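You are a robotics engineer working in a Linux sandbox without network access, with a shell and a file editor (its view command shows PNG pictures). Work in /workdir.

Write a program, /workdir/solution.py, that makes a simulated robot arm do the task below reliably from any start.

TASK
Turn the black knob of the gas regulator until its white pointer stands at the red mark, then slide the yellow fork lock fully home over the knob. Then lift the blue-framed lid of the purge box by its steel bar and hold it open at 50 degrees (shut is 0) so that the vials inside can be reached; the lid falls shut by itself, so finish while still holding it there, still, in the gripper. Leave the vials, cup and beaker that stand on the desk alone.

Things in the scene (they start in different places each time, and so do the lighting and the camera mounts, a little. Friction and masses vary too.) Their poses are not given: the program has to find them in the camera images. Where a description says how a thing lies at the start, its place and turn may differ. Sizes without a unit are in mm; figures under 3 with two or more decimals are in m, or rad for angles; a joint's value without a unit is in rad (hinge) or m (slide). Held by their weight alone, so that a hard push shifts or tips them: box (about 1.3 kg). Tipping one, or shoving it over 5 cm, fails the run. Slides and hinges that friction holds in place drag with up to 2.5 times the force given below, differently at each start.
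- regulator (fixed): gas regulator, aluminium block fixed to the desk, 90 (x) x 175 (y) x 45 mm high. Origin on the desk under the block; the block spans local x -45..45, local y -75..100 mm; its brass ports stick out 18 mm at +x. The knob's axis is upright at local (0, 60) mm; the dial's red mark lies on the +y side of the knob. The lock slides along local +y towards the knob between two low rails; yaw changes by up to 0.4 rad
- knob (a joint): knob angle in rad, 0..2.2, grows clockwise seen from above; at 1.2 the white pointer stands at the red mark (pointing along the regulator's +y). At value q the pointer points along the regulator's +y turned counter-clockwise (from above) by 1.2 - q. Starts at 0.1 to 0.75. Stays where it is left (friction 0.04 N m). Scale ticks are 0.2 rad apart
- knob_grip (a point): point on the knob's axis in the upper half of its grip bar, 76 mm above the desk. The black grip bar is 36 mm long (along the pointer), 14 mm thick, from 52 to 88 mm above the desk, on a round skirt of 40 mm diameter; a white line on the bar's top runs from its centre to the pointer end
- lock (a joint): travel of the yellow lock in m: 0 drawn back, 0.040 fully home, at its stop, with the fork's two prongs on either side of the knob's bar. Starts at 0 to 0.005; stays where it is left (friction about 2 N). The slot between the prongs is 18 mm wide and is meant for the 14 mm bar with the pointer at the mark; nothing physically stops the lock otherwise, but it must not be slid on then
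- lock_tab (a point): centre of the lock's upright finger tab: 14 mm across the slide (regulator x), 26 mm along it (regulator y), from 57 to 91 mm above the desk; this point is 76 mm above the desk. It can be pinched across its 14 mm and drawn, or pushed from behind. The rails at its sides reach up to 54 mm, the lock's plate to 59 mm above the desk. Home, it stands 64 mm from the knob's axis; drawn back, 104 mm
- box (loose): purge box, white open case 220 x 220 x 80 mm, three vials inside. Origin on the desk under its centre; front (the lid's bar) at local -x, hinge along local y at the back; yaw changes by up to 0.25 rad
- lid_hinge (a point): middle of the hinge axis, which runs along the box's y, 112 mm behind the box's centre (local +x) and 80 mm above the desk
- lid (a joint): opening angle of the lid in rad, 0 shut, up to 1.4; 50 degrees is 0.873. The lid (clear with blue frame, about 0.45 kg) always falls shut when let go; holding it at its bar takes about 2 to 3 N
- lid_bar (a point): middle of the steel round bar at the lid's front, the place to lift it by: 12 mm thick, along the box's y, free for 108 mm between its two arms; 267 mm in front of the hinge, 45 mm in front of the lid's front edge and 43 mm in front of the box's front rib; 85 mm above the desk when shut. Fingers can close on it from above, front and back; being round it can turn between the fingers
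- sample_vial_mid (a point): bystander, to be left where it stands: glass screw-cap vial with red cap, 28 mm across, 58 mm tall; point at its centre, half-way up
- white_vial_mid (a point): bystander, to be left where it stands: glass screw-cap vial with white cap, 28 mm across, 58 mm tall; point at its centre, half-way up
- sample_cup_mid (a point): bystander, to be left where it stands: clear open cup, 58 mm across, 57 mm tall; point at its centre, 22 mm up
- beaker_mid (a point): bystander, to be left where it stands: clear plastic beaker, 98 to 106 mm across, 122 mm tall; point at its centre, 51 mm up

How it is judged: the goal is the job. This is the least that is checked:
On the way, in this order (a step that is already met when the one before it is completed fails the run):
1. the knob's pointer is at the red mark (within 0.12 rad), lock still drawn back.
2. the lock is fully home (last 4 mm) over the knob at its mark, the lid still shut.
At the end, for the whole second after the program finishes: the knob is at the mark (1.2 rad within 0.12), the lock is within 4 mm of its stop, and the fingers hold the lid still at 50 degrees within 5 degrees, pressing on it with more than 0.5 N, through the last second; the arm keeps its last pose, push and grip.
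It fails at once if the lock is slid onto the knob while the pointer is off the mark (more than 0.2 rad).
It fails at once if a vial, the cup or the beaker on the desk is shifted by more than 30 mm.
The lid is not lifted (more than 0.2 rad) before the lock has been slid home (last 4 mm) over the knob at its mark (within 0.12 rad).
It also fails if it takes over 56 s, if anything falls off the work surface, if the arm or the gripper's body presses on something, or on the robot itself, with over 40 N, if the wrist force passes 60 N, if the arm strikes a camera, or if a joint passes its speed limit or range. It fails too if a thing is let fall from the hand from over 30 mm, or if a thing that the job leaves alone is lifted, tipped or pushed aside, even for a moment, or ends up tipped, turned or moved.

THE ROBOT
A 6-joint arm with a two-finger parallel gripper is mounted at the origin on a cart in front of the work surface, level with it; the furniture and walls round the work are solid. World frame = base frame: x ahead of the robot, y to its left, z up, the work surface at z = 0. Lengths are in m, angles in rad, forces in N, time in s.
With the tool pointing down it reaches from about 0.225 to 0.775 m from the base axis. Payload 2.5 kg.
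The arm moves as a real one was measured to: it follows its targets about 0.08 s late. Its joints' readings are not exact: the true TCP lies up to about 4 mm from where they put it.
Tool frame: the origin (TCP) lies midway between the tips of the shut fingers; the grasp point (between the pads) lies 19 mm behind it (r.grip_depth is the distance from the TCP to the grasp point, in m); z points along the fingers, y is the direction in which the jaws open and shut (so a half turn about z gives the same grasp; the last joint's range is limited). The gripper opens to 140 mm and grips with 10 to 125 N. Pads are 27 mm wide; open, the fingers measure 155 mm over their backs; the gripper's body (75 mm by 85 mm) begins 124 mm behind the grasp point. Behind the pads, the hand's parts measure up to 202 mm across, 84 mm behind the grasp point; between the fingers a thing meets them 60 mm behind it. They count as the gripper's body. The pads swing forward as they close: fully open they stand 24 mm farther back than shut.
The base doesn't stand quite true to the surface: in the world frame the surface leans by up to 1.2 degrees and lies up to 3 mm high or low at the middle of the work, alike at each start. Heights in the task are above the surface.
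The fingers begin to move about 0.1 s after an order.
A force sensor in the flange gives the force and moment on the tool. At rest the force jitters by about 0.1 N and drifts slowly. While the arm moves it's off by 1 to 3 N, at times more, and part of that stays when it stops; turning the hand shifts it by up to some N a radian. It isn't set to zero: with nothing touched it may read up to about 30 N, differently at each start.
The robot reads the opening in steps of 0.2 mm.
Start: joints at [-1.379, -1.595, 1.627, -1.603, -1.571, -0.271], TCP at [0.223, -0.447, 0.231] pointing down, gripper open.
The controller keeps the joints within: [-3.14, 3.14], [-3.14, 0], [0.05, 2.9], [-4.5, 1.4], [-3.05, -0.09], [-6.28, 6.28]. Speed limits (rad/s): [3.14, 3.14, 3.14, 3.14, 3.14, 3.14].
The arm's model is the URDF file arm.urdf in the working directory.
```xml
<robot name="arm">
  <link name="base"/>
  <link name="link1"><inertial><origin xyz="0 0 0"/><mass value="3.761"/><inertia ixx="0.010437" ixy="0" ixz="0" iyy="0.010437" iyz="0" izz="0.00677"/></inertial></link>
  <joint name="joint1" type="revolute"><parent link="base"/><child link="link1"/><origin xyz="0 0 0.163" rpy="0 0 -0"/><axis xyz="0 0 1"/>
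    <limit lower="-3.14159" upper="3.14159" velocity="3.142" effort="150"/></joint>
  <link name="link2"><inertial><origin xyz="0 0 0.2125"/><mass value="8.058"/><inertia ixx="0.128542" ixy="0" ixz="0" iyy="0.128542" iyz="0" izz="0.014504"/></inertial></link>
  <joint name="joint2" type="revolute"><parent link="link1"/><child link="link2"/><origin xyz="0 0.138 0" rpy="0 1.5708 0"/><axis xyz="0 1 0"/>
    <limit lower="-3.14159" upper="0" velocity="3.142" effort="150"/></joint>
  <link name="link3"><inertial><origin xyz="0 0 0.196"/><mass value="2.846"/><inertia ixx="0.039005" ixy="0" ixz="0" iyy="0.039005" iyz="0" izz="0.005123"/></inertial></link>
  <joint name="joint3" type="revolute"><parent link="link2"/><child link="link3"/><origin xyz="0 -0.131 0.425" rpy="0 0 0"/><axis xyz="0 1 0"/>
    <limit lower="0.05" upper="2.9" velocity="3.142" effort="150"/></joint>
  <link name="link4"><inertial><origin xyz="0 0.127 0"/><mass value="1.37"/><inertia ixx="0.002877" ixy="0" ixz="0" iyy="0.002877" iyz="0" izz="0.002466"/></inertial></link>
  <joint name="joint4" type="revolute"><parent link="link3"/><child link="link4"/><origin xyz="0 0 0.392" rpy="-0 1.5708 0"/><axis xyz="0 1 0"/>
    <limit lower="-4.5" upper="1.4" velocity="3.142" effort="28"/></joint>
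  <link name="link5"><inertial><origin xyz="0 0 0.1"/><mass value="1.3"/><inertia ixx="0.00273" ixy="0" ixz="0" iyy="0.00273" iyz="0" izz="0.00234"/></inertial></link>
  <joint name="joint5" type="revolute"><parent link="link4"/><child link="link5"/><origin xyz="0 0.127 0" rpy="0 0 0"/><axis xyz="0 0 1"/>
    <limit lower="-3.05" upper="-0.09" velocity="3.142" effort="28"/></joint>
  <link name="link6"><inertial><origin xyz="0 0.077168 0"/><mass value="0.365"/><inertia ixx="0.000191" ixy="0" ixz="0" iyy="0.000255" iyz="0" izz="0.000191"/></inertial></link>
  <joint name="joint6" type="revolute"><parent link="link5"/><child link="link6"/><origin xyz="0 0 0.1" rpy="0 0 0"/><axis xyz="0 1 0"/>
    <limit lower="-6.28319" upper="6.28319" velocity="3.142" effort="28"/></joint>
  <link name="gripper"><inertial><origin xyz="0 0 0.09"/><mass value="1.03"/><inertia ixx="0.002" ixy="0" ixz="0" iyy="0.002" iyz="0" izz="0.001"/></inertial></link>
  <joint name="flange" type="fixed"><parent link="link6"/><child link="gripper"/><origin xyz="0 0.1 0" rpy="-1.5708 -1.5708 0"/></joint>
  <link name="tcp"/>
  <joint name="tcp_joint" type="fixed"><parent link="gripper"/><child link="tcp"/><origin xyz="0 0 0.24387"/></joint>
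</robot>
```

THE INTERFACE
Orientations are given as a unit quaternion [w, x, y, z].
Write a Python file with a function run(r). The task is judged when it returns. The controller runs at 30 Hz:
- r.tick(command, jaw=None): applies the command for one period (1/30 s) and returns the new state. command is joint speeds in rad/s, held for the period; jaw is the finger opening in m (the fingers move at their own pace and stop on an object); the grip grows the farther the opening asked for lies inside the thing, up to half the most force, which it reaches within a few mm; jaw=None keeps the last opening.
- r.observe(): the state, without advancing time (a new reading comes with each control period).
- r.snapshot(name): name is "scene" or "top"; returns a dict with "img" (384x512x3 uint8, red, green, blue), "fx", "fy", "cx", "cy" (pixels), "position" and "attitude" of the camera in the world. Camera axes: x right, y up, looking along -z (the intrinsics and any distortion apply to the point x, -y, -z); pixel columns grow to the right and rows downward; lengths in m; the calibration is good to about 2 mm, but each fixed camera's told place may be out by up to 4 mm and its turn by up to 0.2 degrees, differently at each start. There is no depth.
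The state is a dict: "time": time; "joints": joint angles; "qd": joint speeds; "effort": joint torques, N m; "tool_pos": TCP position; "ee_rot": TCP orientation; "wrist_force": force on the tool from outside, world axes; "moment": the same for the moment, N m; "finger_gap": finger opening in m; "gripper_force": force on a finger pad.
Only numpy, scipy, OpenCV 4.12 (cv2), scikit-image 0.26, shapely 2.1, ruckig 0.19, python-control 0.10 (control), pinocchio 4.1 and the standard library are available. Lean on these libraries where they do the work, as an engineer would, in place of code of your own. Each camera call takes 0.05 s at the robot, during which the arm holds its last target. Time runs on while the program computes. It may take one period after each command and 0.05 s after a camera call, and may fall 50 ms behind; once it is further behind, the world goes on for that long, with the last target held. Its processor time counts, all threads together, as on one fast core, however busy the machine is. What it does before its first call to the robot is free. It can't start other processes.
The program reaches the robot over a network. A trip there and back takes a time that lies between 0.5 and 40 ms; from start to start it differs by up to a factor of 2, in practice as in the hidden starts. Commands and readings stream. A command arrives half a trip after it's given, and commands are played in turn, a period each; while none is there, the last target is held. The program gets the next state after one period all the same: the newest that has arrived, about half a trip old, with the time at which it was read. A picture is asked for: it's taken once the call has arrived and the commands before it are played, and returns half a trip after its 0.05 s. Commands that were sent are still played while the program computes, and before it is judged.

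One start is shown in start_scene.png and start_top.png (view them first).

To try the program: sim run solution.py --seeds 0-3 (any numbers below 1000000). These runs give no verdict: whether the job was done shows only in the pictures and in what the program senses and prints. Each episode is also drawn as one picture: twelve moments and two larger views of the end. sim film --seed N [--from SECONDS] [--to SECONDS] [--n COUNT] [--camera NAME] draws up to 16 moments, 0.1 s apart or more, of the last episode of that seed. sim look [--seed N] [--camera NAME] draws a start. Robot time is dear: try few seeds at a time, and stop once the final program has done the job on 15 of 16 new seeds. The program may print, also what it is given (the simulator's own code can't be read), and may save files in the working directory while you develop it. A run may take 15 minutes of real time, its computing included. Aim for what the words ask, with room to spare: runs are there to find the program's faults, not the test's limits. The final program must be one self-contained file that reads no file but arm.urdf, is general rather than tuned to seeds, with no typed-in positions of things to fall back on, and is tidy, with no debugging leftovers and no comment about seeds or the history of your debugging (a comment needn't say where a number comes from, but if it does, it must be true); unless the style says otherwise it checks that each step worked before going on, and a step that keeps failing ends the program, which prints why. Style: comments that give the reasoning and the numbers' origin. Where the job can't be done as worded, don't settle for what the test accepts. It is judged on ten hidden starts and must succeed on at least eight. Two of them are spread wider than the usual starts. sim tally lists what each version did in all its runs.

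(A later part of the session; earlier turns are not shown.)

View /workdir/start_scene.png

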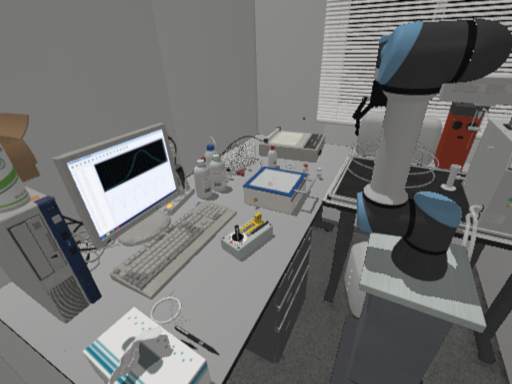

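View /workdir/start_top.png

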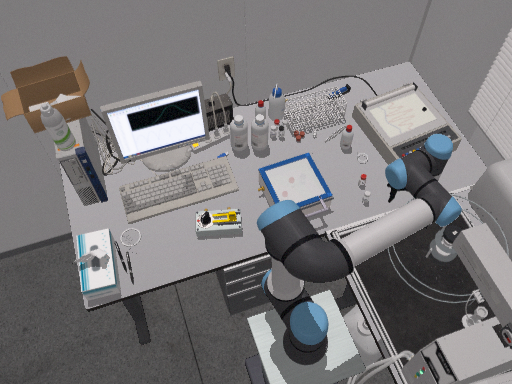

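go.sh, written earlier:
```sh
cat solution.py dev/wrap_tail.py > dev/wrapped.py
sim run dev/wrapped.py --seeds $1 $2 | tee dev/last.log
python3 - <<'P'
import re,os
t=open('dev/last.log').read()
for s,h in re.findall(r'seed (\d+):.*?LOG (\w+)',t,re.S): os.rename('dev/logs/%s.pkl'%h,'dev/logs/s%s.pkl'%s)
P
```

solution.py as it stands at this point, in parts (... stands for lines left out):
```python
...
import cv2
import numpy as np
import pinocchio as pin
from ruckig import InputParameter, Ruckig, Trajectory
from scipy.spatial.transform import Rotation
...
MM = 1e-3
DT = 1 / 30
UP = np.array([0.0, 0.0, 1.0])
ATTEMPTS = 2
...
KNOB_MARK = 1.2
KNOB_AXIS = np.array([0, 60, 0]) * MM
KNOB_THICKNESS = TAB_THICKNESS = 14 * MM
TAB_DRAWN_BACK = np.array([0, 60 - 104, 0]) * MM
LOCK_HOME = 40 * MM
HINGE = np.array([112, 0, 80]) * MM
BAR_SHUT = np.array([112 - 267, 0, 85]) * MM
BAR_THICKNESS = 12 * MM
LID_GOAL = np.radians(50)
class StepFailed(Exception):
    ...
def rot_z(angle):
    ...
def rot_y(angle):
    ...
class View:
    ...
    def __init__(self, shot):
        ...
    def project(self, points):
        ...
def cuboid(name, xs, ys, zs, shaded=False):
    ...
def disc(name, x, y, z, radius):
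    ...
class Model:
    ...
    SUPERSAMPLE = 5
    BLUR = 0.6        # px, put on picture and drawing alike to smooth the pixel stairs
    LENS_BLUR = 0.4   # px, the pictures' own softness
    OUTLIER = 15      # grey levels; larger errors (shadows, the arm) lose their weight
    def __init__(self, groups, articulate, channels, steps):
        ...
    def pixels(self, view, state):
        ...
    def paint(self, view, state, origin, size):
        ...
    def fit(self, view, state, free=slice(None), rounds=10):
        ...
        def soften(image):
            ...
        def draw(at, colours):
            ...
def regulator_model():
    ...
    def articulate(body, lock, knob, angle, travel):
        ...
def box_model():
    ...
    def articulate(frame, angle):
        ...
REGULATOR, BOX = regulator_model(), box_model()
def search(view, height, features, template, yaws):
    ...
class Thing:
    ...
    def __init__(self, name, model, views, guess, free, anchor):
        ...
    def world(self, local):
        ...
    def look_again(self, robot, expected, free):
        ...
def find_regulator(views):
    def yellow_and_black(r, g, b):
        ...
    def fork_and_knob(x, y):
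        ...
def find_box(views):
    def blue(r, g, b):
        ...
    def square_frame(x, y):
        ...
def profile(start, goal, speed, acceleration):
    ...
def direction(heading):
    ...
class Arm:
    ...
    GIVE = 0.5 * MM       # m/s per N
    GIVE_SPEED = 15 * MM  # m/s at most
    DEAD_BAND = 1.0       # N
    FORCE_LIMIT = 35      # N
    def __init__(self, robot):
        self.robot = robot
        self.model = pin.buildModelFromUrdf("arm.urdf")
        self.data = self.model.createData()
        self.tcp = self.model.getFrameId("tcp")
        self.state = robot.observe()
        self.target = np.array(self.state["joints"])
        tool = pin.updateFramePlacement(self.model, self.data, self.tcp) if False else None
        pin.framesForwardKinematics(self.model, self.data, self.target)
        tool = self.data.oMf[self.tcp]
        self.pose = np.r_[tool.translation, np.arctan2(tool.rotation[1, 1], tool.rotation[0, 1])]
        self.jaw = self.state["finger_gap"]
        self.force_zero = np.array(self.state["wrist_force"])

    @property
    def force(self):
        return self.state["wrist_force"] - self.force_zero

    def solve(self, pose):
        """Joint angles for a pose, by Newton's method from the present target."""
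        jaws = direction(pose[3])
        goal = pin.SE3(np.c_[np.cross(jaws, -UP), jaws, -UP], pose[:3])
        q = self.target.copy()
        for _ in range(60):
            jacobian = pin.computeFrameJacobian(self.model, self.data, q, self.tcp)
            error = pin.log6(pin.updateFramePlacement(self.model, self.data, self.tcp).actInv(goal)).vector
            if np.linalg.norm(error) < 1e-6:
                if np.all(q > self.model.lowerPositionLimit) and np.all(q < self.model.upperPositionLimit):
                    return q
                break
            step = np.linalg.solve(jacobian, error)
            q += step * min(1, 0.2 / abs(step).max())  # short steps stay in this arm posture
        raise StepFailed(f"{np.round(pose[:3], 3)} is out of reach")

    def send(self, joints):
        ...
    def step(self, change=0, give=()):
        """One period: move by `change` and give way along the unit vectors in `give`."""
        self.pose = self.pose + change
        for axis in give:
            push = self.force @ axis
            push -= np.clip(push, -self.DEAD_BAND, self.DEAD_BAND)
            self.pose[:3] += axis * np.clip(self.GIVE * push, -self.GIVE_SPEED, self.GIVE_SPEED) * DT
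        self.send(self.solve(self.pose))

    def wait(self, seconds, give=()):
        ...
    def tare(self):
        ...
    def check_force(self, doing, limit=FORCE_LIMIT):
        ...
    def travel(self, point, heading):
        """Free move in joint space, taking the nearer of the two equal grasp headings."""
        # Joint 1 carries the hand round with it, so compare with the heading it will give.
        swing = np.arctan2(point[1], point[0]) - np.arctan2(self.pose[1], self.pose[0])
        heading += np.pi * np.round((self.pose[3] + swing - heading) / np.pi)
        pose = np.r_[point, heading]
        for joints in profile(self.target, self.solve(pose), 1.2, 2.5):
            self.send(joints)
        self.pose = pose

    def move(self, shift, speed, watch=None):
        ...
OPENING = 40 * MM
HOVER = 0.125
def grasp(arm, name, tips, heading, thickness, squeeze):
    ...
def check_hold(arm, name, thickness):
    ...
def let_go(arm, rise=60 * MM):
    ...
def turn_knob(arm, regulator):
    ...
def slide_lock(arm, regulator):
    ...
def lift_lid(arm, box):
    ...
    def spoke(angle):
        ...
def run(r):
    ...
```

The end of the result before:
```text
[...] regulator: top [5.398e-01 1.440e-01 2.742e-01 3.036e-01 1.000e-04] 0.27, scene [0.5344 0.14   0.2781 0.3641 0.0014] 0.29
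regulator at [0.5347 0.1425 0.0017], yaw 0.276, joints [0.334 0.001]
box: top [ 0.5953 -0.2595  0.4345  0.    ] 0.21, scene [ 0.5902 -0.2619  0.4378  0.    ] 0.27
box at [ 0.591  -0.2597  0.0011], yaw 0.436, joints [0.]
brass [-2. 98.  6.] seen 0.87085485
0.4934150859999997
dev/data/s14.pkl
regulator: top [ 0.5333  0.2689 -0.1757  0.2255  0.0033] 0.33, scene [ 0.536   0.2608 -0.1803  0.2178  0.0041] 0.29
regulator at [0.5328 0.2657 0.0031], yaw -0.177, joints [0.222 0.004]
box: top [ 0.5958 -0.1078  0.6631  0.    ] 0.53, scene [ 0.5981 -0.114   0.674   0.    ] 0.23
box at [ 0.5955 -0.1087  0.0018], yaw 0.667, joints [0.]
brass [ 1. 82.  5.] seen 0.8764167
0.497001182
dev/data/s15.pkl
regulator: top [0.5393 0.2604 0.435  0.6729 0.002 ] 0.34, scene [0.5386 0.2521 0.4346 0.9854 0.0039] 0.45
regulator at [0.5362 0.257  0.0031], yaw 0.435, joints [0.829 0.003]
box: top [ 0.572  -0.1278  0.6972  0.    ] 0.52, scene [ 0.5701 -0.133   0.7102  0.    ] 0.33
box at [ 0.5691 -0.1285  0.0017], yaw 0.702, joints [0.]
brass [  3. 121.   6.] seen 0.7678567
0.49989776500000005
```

```bash
cd /workdir; time bash dev/go.sh 0; ls pics; cat > dev/plot.py <<'E'
import sys,pickle,numpy as np,matplotlib;matplotlib.use('Agg');import matplotlib.pyplot as plt
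fig,ax=plt.subplots(3*len(sys.argv[1:]),1,figsize=(18,4+5*len(sys.argv[1:])),sharex=True)
for i,s in enumerate(sys.argv[1:]):
    log,_=pickle.load(open('dev/logs/s%s.pkl'%s,'rb'));g=lambda k:np.array([l[k] for l in log]);t=g('time')
    ax[3*i].plot(t,g('wrist_force')-g('wrist_force')[0]);ax[3*i+1].plot(t,g('finger_gap')*1e3,t,g('jaw')*1e3,t,g('gripper_force'));ax[3*i+1].set_ylim(0,70)
    ax[3*i+2].plot(t,g('tool_pos'))
for a in ax:a.grid()
plt.tight_layout();plt.savefig('dev/a.png')
E
python3 dev/plot.py 0
```

View /workdir/dev/a.png

```text
seed 0: ran (2.02 s, 0.49 s of it while the program computed)
  peaks (forces smoothed over 0.04 s; joint_speed as a share of its limit): {'wrist_N': 0.02, 'joint_speed': 0.0}
  printed:
    regulator: top [ 5.059e-01  2.984e-01 -1.798e-01  2.668e-01 -4.000e-04] 0.36, scene [ 4.997e-01  2.948e-01 -1.857e-01  3.386e-01 -3.000e-04] 0.19
    regulator at [0.5005 0.2964 0.0014], yaw -0.182, joints [ 0.303 -0.   ]
    box: top [ 0.6319 -0.1843  0.1862  0.    ] 0.23, scene [ 0.6232 -0.1825  0.185   0.    ] 0.23
    box at [ 0.6264 -0.1843 -0.    ], yaw 0.186, joints [0.]
    brass [-2. 89.  2.] seen 0.8907195
    Stopped: [0.511 0.355 0.221] is out of reach.
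    LOG 26e07c
1 run
look_1.png
look_2.png
look_3.png
look_4.png
look_5.png
look_6.png
look_7.png
look_8.png
look_9.png

real	0m5.097s
user	0m0.063s
sys	0m0.007s
Traceback (most recent call last):
  File "/workdir/dev/plot.py", line 5, in <module>
    ax[3*i].plot(t,g('wrist_force')-g('wrist_force')[0]);ax[3*i+1].plot(t,g('finger_gap')*1e3,t,g('jaw')*1e3,t,g('gripper_force'));ax[3*i+1].set_ylim(0,70)
                                    ~~~~~~~~~~~~~~~~^^^
IndexError: index 0 is out of bounds for axis 0 with size 0
```

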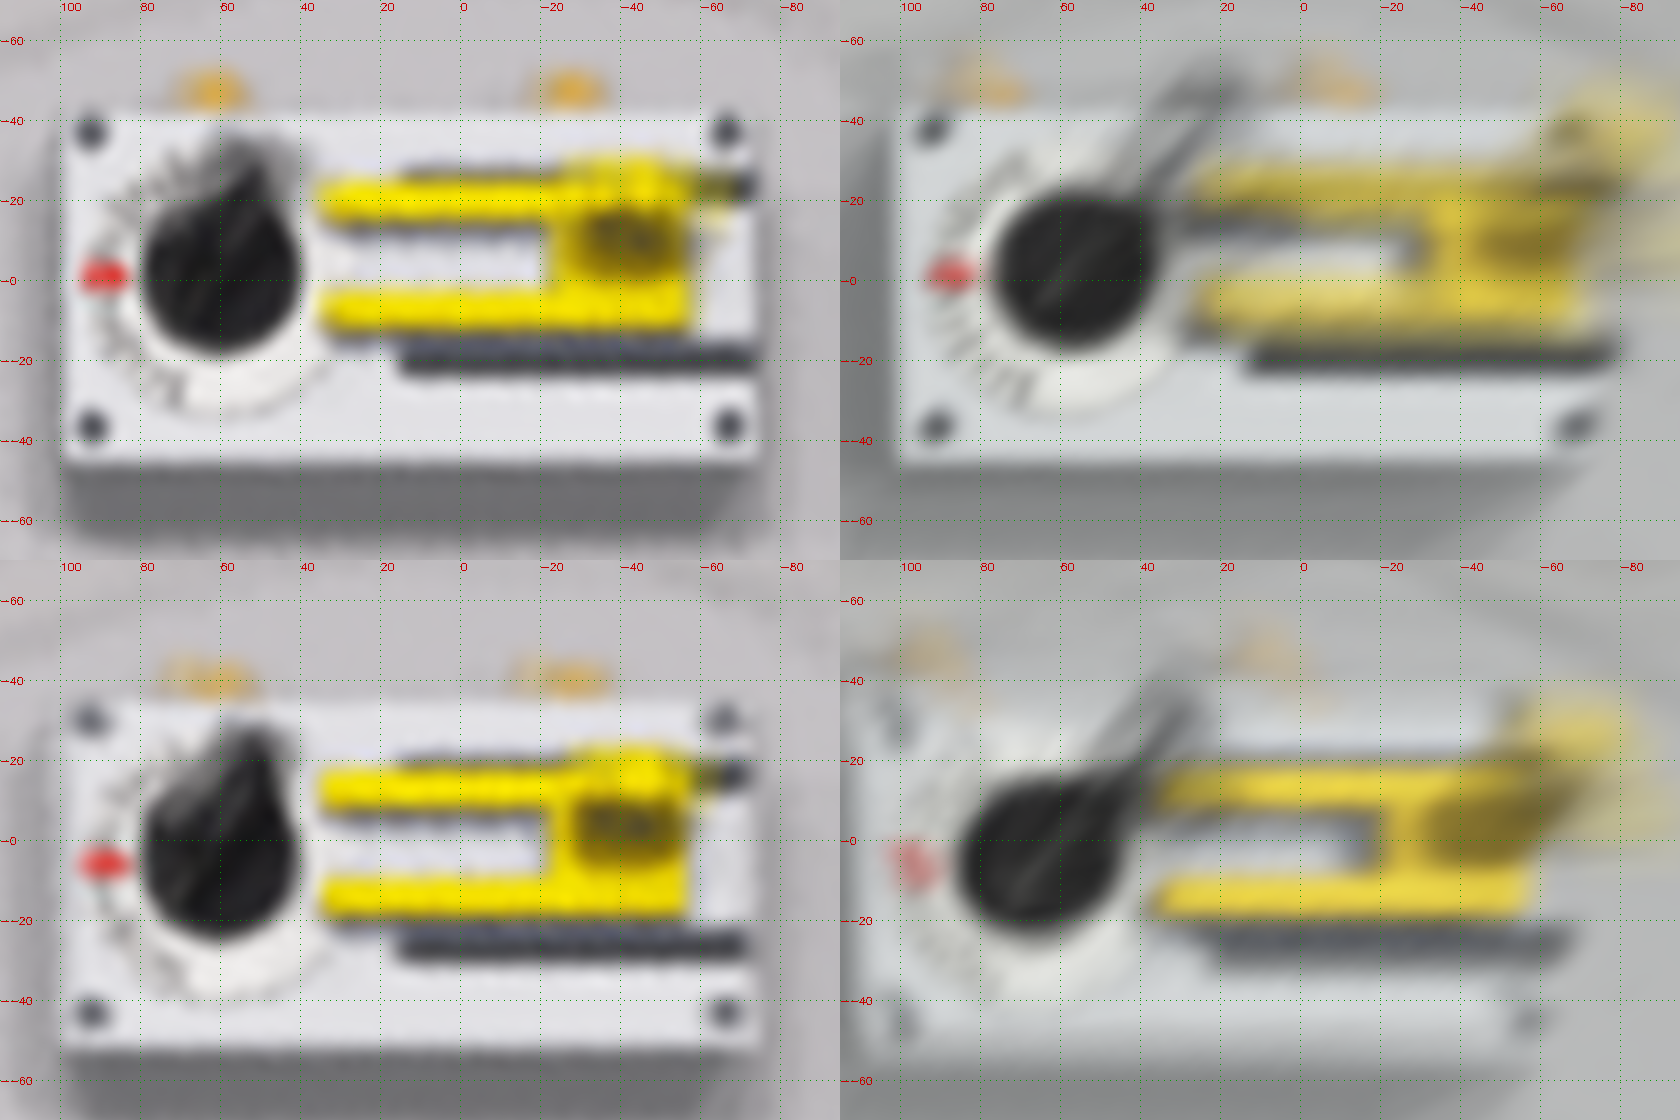

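```bash
cd /workdir; python3 - <<'E'
t=open('solution.py').read()
t=t.replace("        tool = pin.updateFramePlacement(self.model, self.data, self.tcp) if False else None\n","")
a=t.index("        q = self.target.copy()");b=t.index("            if np.linalg.norm(error) < 1e-6")
t=t[:a]+"""        # Start with the base swung round and the last joint making up the heading.
        swing = self.swing_to(pose)
        q = self.target + [swing, 0, 0, 0, 0, swing - (pose[3] - self.heading_of(self.target))]
        for _ in range(60):
            jacobian = pin.computeFrameJacobian(self.model, self.data, q, self.tcp)
            error = pin.log6(self.tool_frame(q).actInv(goal)).vector
"""+t[b:]
open('solution.py','w').write(t)
E
python3 - <<'E'
t=open('/workdir/solution.py').read()
t=t.replace("""        pin.framesForwardKinematics(self.model, self.data, self.target)
        tool = self.data.oMf[self.tcp]
""","""        tool = self.tool_frame(self.target)
""")
t=t.replace("""    def solve(self, pose):""","""    def tool_frame(self, joints):
        pin.framesForwardKinematics(self.model, self.data, joints)
        return self.data.oMf[self.tcp]

    def solve(self, pose, start):""").replace("from the present target.","from the joint angles `start`.")
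a=t.index("        # Start with the base swung");b=t.index("        for _ in range(60)")
t=t[:a]+"        q = start.copy()\n"+t[b:]
t=t.replace("self.send(self.solve(self.pose))","self.send(self.solve(self.pose, self.target))")
t=t.replace("""        for joints in profile(self.target, self.solve(pose), 1.2, 2.5):""","""        goal = self.solve(pose, self.target + [swing, 0, 0, 0, 0, self.pose[3] + swing - heading])
        for joints in profile(self.target, goal, 1.2, 2.5):""")
open('/workdir/solution.py','w').write(t)
E
cd /workdir; python3 - <<'E'
from solution import *
class R:
    q=np.array([-1.379304, -1.5945  ,  1.6272  , -1.6035  , -1.5708  , -0.271308]);n=0
    def observe(s): return dict(joints=s.q,finger_gap=.14,wrist_force=np.zeros(3))
    def tick(s,c,j): s.q=s.q+c*DT;s.n+=1;s.z.append(a.tool_frame(s.q).translation.copy());return s.observe()
r=R();a=Arm(r);print(a.pose)
for p,h in (([.511,.355,.221],.6),([.5,.2,.14],-.4),([.45,-.2,.13],.7),([.6,-.4,.3],-.7)):
    r.z=[];a.travel(np.array(p),h);print(r.q.round(2),r.n*DT,a.pose,np.min(r.z,0)[2])
E
```

```text
[ 0.2232311  -0.4474096   0.23119272 -2.67878865]
[ 0.39 -1.3   1.31 -1.59 -1.57 -1.78] 2.1333333333333333 [0.511 0.355 0.221 0.6  ] 0.22099999995494557
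[ 0.13 -1.47  1.73 -1.83 -1.57 -1.04] 3.433333333333333 [ 0.5   0.2   0.14 -0.4 ] 0.13898771959219125
[-0.69 -1.57  1.87 -1.87 -1.57  0.18] 5.1 [ 0.45       -0.2         0.13       -2.44159265] 0.12992153381543187
[-0.77 -0.98  0.64 -1.24 -1.57  1.5 ] 6.866666666666666 [ 0.6        -0.4         0.3        -3.84159265] 0.12670323845188725
```

```bash
cd /workdir; bash dev/go.sh 0 --film; ls pics;python3 dev/plot.py 0
```

View /workdir/dev/a.png

```text
seed 0: ran (41.85 s, 0.45 s of it while the program computed)
  peaks (forces smoothed over 0.04 s; joint_speed as a share of its limit): {'wrist_N': 15.86, 'joint_speed': 0.38}
  printed:
    regulator: top [ 5.059e-01  2.984e-01 -1.798e-01  2.668e-01 -4.000e-04] 0.36, scene [ 4.997e-01  2.948e-01 -1.857e-01  3.386e-01 -3.000e-04] 0.19
    regulator at [0.5005 0.2964 0.0014], yaw -0.182, joints [ 0.303 -0.   ]
    box: top [ 0.6319 -0.1843  0.1862  0.    ] 0.23, scene [ 0.6232 -0.1825  0.185   0.    ] 0.23
    box at [ 0.6264 -0.1843 -0.    ], yaw 0.186, joints [0.]
    brass [-2. 89.  2.] seen 0.8907195
    knob moved [ 0.8 -0.   0. ]
      knob: gap 12.3 grip 43.2 force [0.7 0.9 2.2] t 8.5
      knob: gap 12.3 grip 43.3 force [-1.1 -0.   6.9] t 11.7
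    knob offset [-4.2 -1.6 66. ]
    look [ 0.0000e+00  0.0000e+00  0.0000e+00  1.2318e+00 -4.0000e-04] 0.2900675124644822
    lock's tab moved [-3.2  0.  -0. ]
      lock's tab: gap 12.3 grip 41.4 force [-1.  -0.4  4.9] t 20.2
    lock stop at 0.041423908634985705
      tab: gap 12.3 grip 41.2 force [ -3.2 -13.5   0.7] t 23.6
    look [0.     0.     0.     1.2038 0.0398] 0.5395247124828997
    lid's bar moved [ 0.8 -0.  -0. ]
      lid's bar: gap 10.8 grip 23.3 force [0.8 1.2 2.2] t 33.2
      bar: gap 10.6 grip 21.8 force [-1.9 -3.  -1.5] t 38.8
    look [-0.0073  0.0265  0.      0.8672] 0.3000907797778851
    [49.68486531]
    look [0.     0.     0.     0.8497] 0.42677253003271426
    [48.68346863]
      bar: gap 10.6 grip 21.8 force [-2.  -3.2 -1.4] t 40.4
    look [0.     0.     0.     0.8492] 0.42912683530292983
    [48.65588592]
    LOG 26e07c
seed 0 drawn, picture: /workdir/pics/film_20_0.png
1 run
film_20_0.png
look_1.png
look_2.png
look_3.png
look_4.png
look_5.png
look_6.png
look_7.png
look_8.png
look_9.png
```

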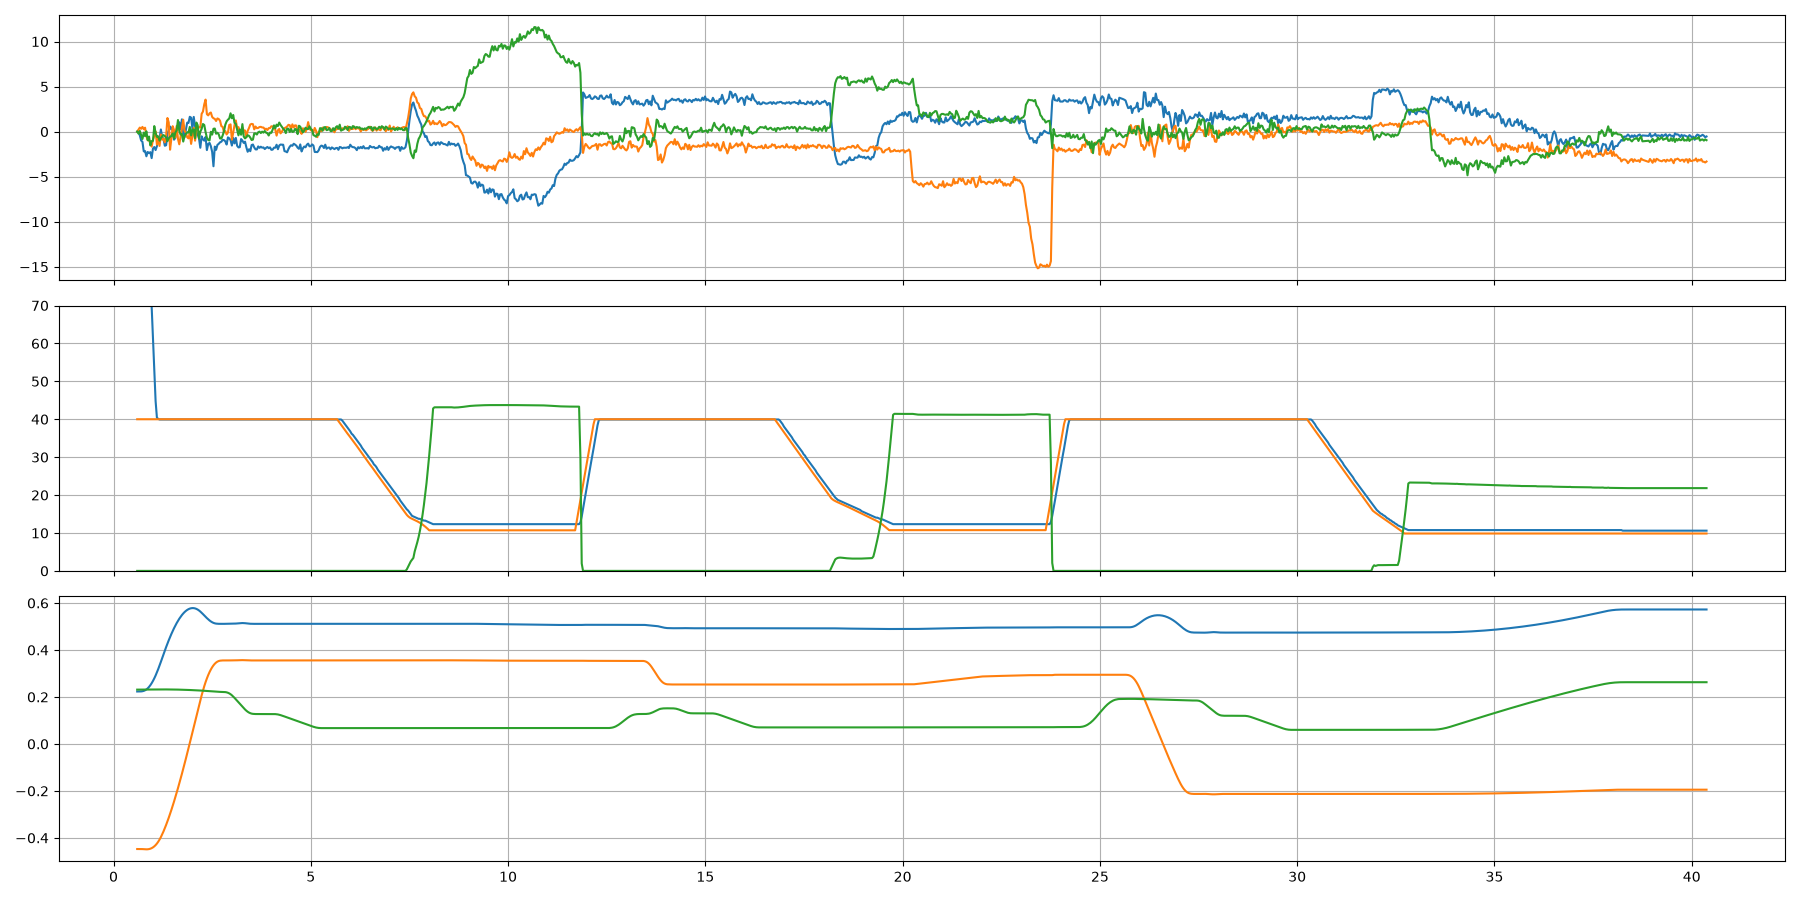

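View /workdir/pics/film_20_0.png

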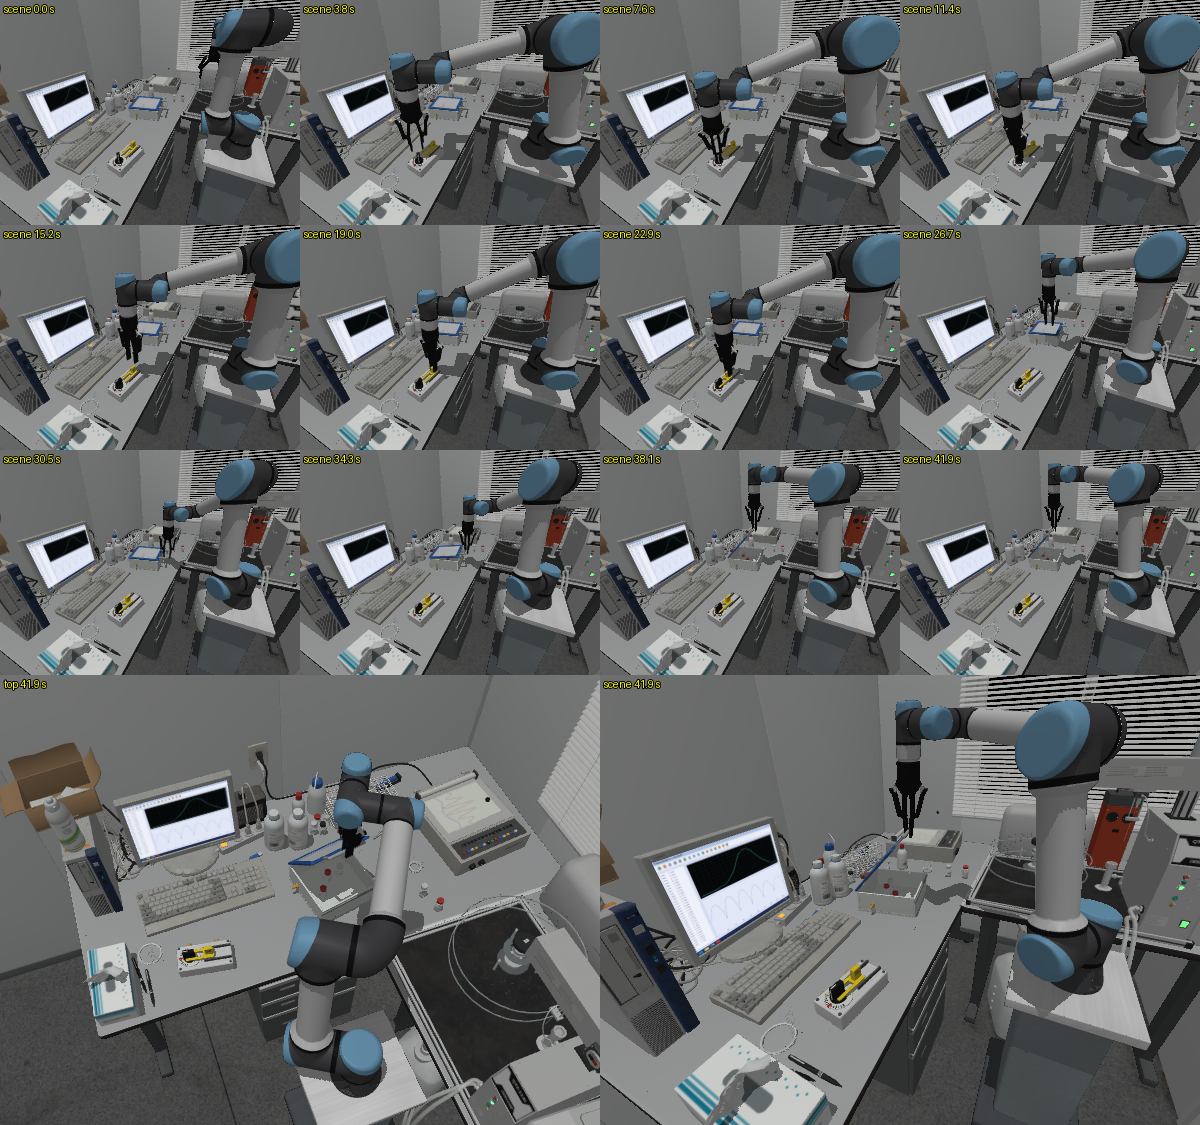

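```bash
cd /workdir; cat > dev/t5.py <<'E'
import sys;sys.path.insert(0,'.')
from solution import *
import solution as S, pickle,glob,io,contextlib
np.set_printoptions(precision=3,suppress=True,linewidth=200)
log,sh=pickle.load(open('dev/logs/s0.pkl','rb'))
for l in log[::60]:
    print('%.1f'%l['time'],Rotation.from_quat(np.roll(l['ee_rot'],-1)).inv().apply(l['wrist_force']),l['gripper_force'])
q=log[0]['joints']*0+[-1.379304, -1.5945  ,  1.6272  , -1.6035  , -1.5708  , -0.271308]
print('drift',q+sum(l['cmd'] for l in log)*DT-log[-1]['joints'])
ims=[]
for f in sorted(glob.glob('dev/data/s*.pkl')):
    d=pickle.load(open(f,'rb'));V={n:View(d[n]) for n in ('top','scene')}
    with contextlib.redirect_stdout(io.StringIO()): r=find_regulator(V)
    out=[]
    for n in V:
        s=r.scene_state.copy()
        if n=='top': s=REGULATOR.fit(V[n],[*r.origin[:2],r.yaw,*r.joints])[0]
        qs=np.arange(-0.2,1.4,0.05);c=[REGULATOR.fit(V[n],[*s[:3],a,s[4]],[3],1)[1] for a in qs]
        out+=[s[3],qs[np.argmin(c)]]
    print(f,np.array(out))
    u,v=V['scene'].project(rot_z(s[2])@(KNOB_AXIS+UP*.07)+[s[0],s[1],0]).astype(int)
    if f[-6:-4] in('15','11','07','00'):
        o=np.array([u-14,v-14]);sz=np.array([28,28])
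        ims.append(np.vstack([cv2.resize(d['scene']['img'][v-14:v+14,u-14:u+14,::-1],(420,420),interpolation=cv2.INTER_CUBIC),cv2.resize(cv2.applyColorMap(REGULATOR.paint(V['scene'],s,o,sz)*37,cv2.COLORMAP_JET),(420,420))]))
cv2.imwrite('dev/a.png',np.hstack(ims))
E
OMP_NUM_THREADS=1 OPENBLAS_NUM_THREADS=1 python3 dev/t5.py
```

View /workdir/dev/a.png

```text
0.6 [-3.339 -4.892  8.914] 0.0
2.6 [-4.67  -4.385  9.152] 0.0
4.6 [-3.48  -4.944  8.615] 0.0
6.6 [-3.284 -4.427  8.453] 0.0
8.6 [-3.583 -5.079  6.15 ] 43.12155783176422
10.6 [-2.81   4.122 -2.443] 43.68786156177521
12.6 [-5.098 -6.215  9.475] 0.0
14.7 [-4.536 -5.434  9.215] 0.0
16.7 [-4.538 -5.415  8.478] 0.0
18.7 [-3.405  0.575  3.773] 3.272719457745552
20.7 [-0.152 -4.57   7.312] 41.21010482311249
22.7 [-0.099 -4.141  7.565] 41.166678071022034
24.7 [-5.256 -5.241  9.933] 0.0
26.7 [-4.143 -5.221  9.128] 0.0
28.7 [-4.336 -5.698  8.122] 0.0
30.7 [-4.566 -5.121  8.426] 0.0
32.7 [-4.876 -6.84   7.578] 13.333742022514343
34.7 [-2.826 -5.862 12.417] 22.696850895881653
36.7 [-2.571 -2.201 10.991] 22.15998351573944
38.7 [-1.728 -2.691  9.455] 21.829787492752075
drift [ 0.    -0.    -0.    -0.     0.001 -0.   ]
dev/data/s00.pkl [0.21  0.5   0.339 0.35 ]
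dev/data/s01.pkl [0.493 0.45  0.527 0.45 ]
dev/data/s02.pkl [0.279 0.35  0.293 0.3  ]
dev/data/s03.pkl [0.221 0.2   0.208 0.2  ]
dev/data/s04.pkl [0.556 0.55  0.497 0.5  ]
dev/data/s05.pkl [0.315 0.3   0.26  0.4  ]
dev/data/s06.pkl [0.647 0.6   0.693 0.7  ]
dev/data/s07.pkl [0.679 0.7   0.625 0.6  ]
dev/data/s08.pkl [0.172 0.2   0.157 0.15 ]
dev/data/s09.pkl [0.363 0.35  0.291 0.3  ]
dev/data/s10.pkl [0.359 0.35  0.427 0.4  ]
dev/data/s11.pkl [0.799 0.8   0.554 0.8  ]
dev/data/s12.pkl [0.722 0.75  0.672 0.65 ]
dev/data/s13.pkl [0.307 0.3   0.364 0.35 ]
dev/data/s14.pkl [0.222 0.2   0.218 0.2  ]
dev/data/s15.pkl [0.668 0.65  0.985 0.7  ]
```

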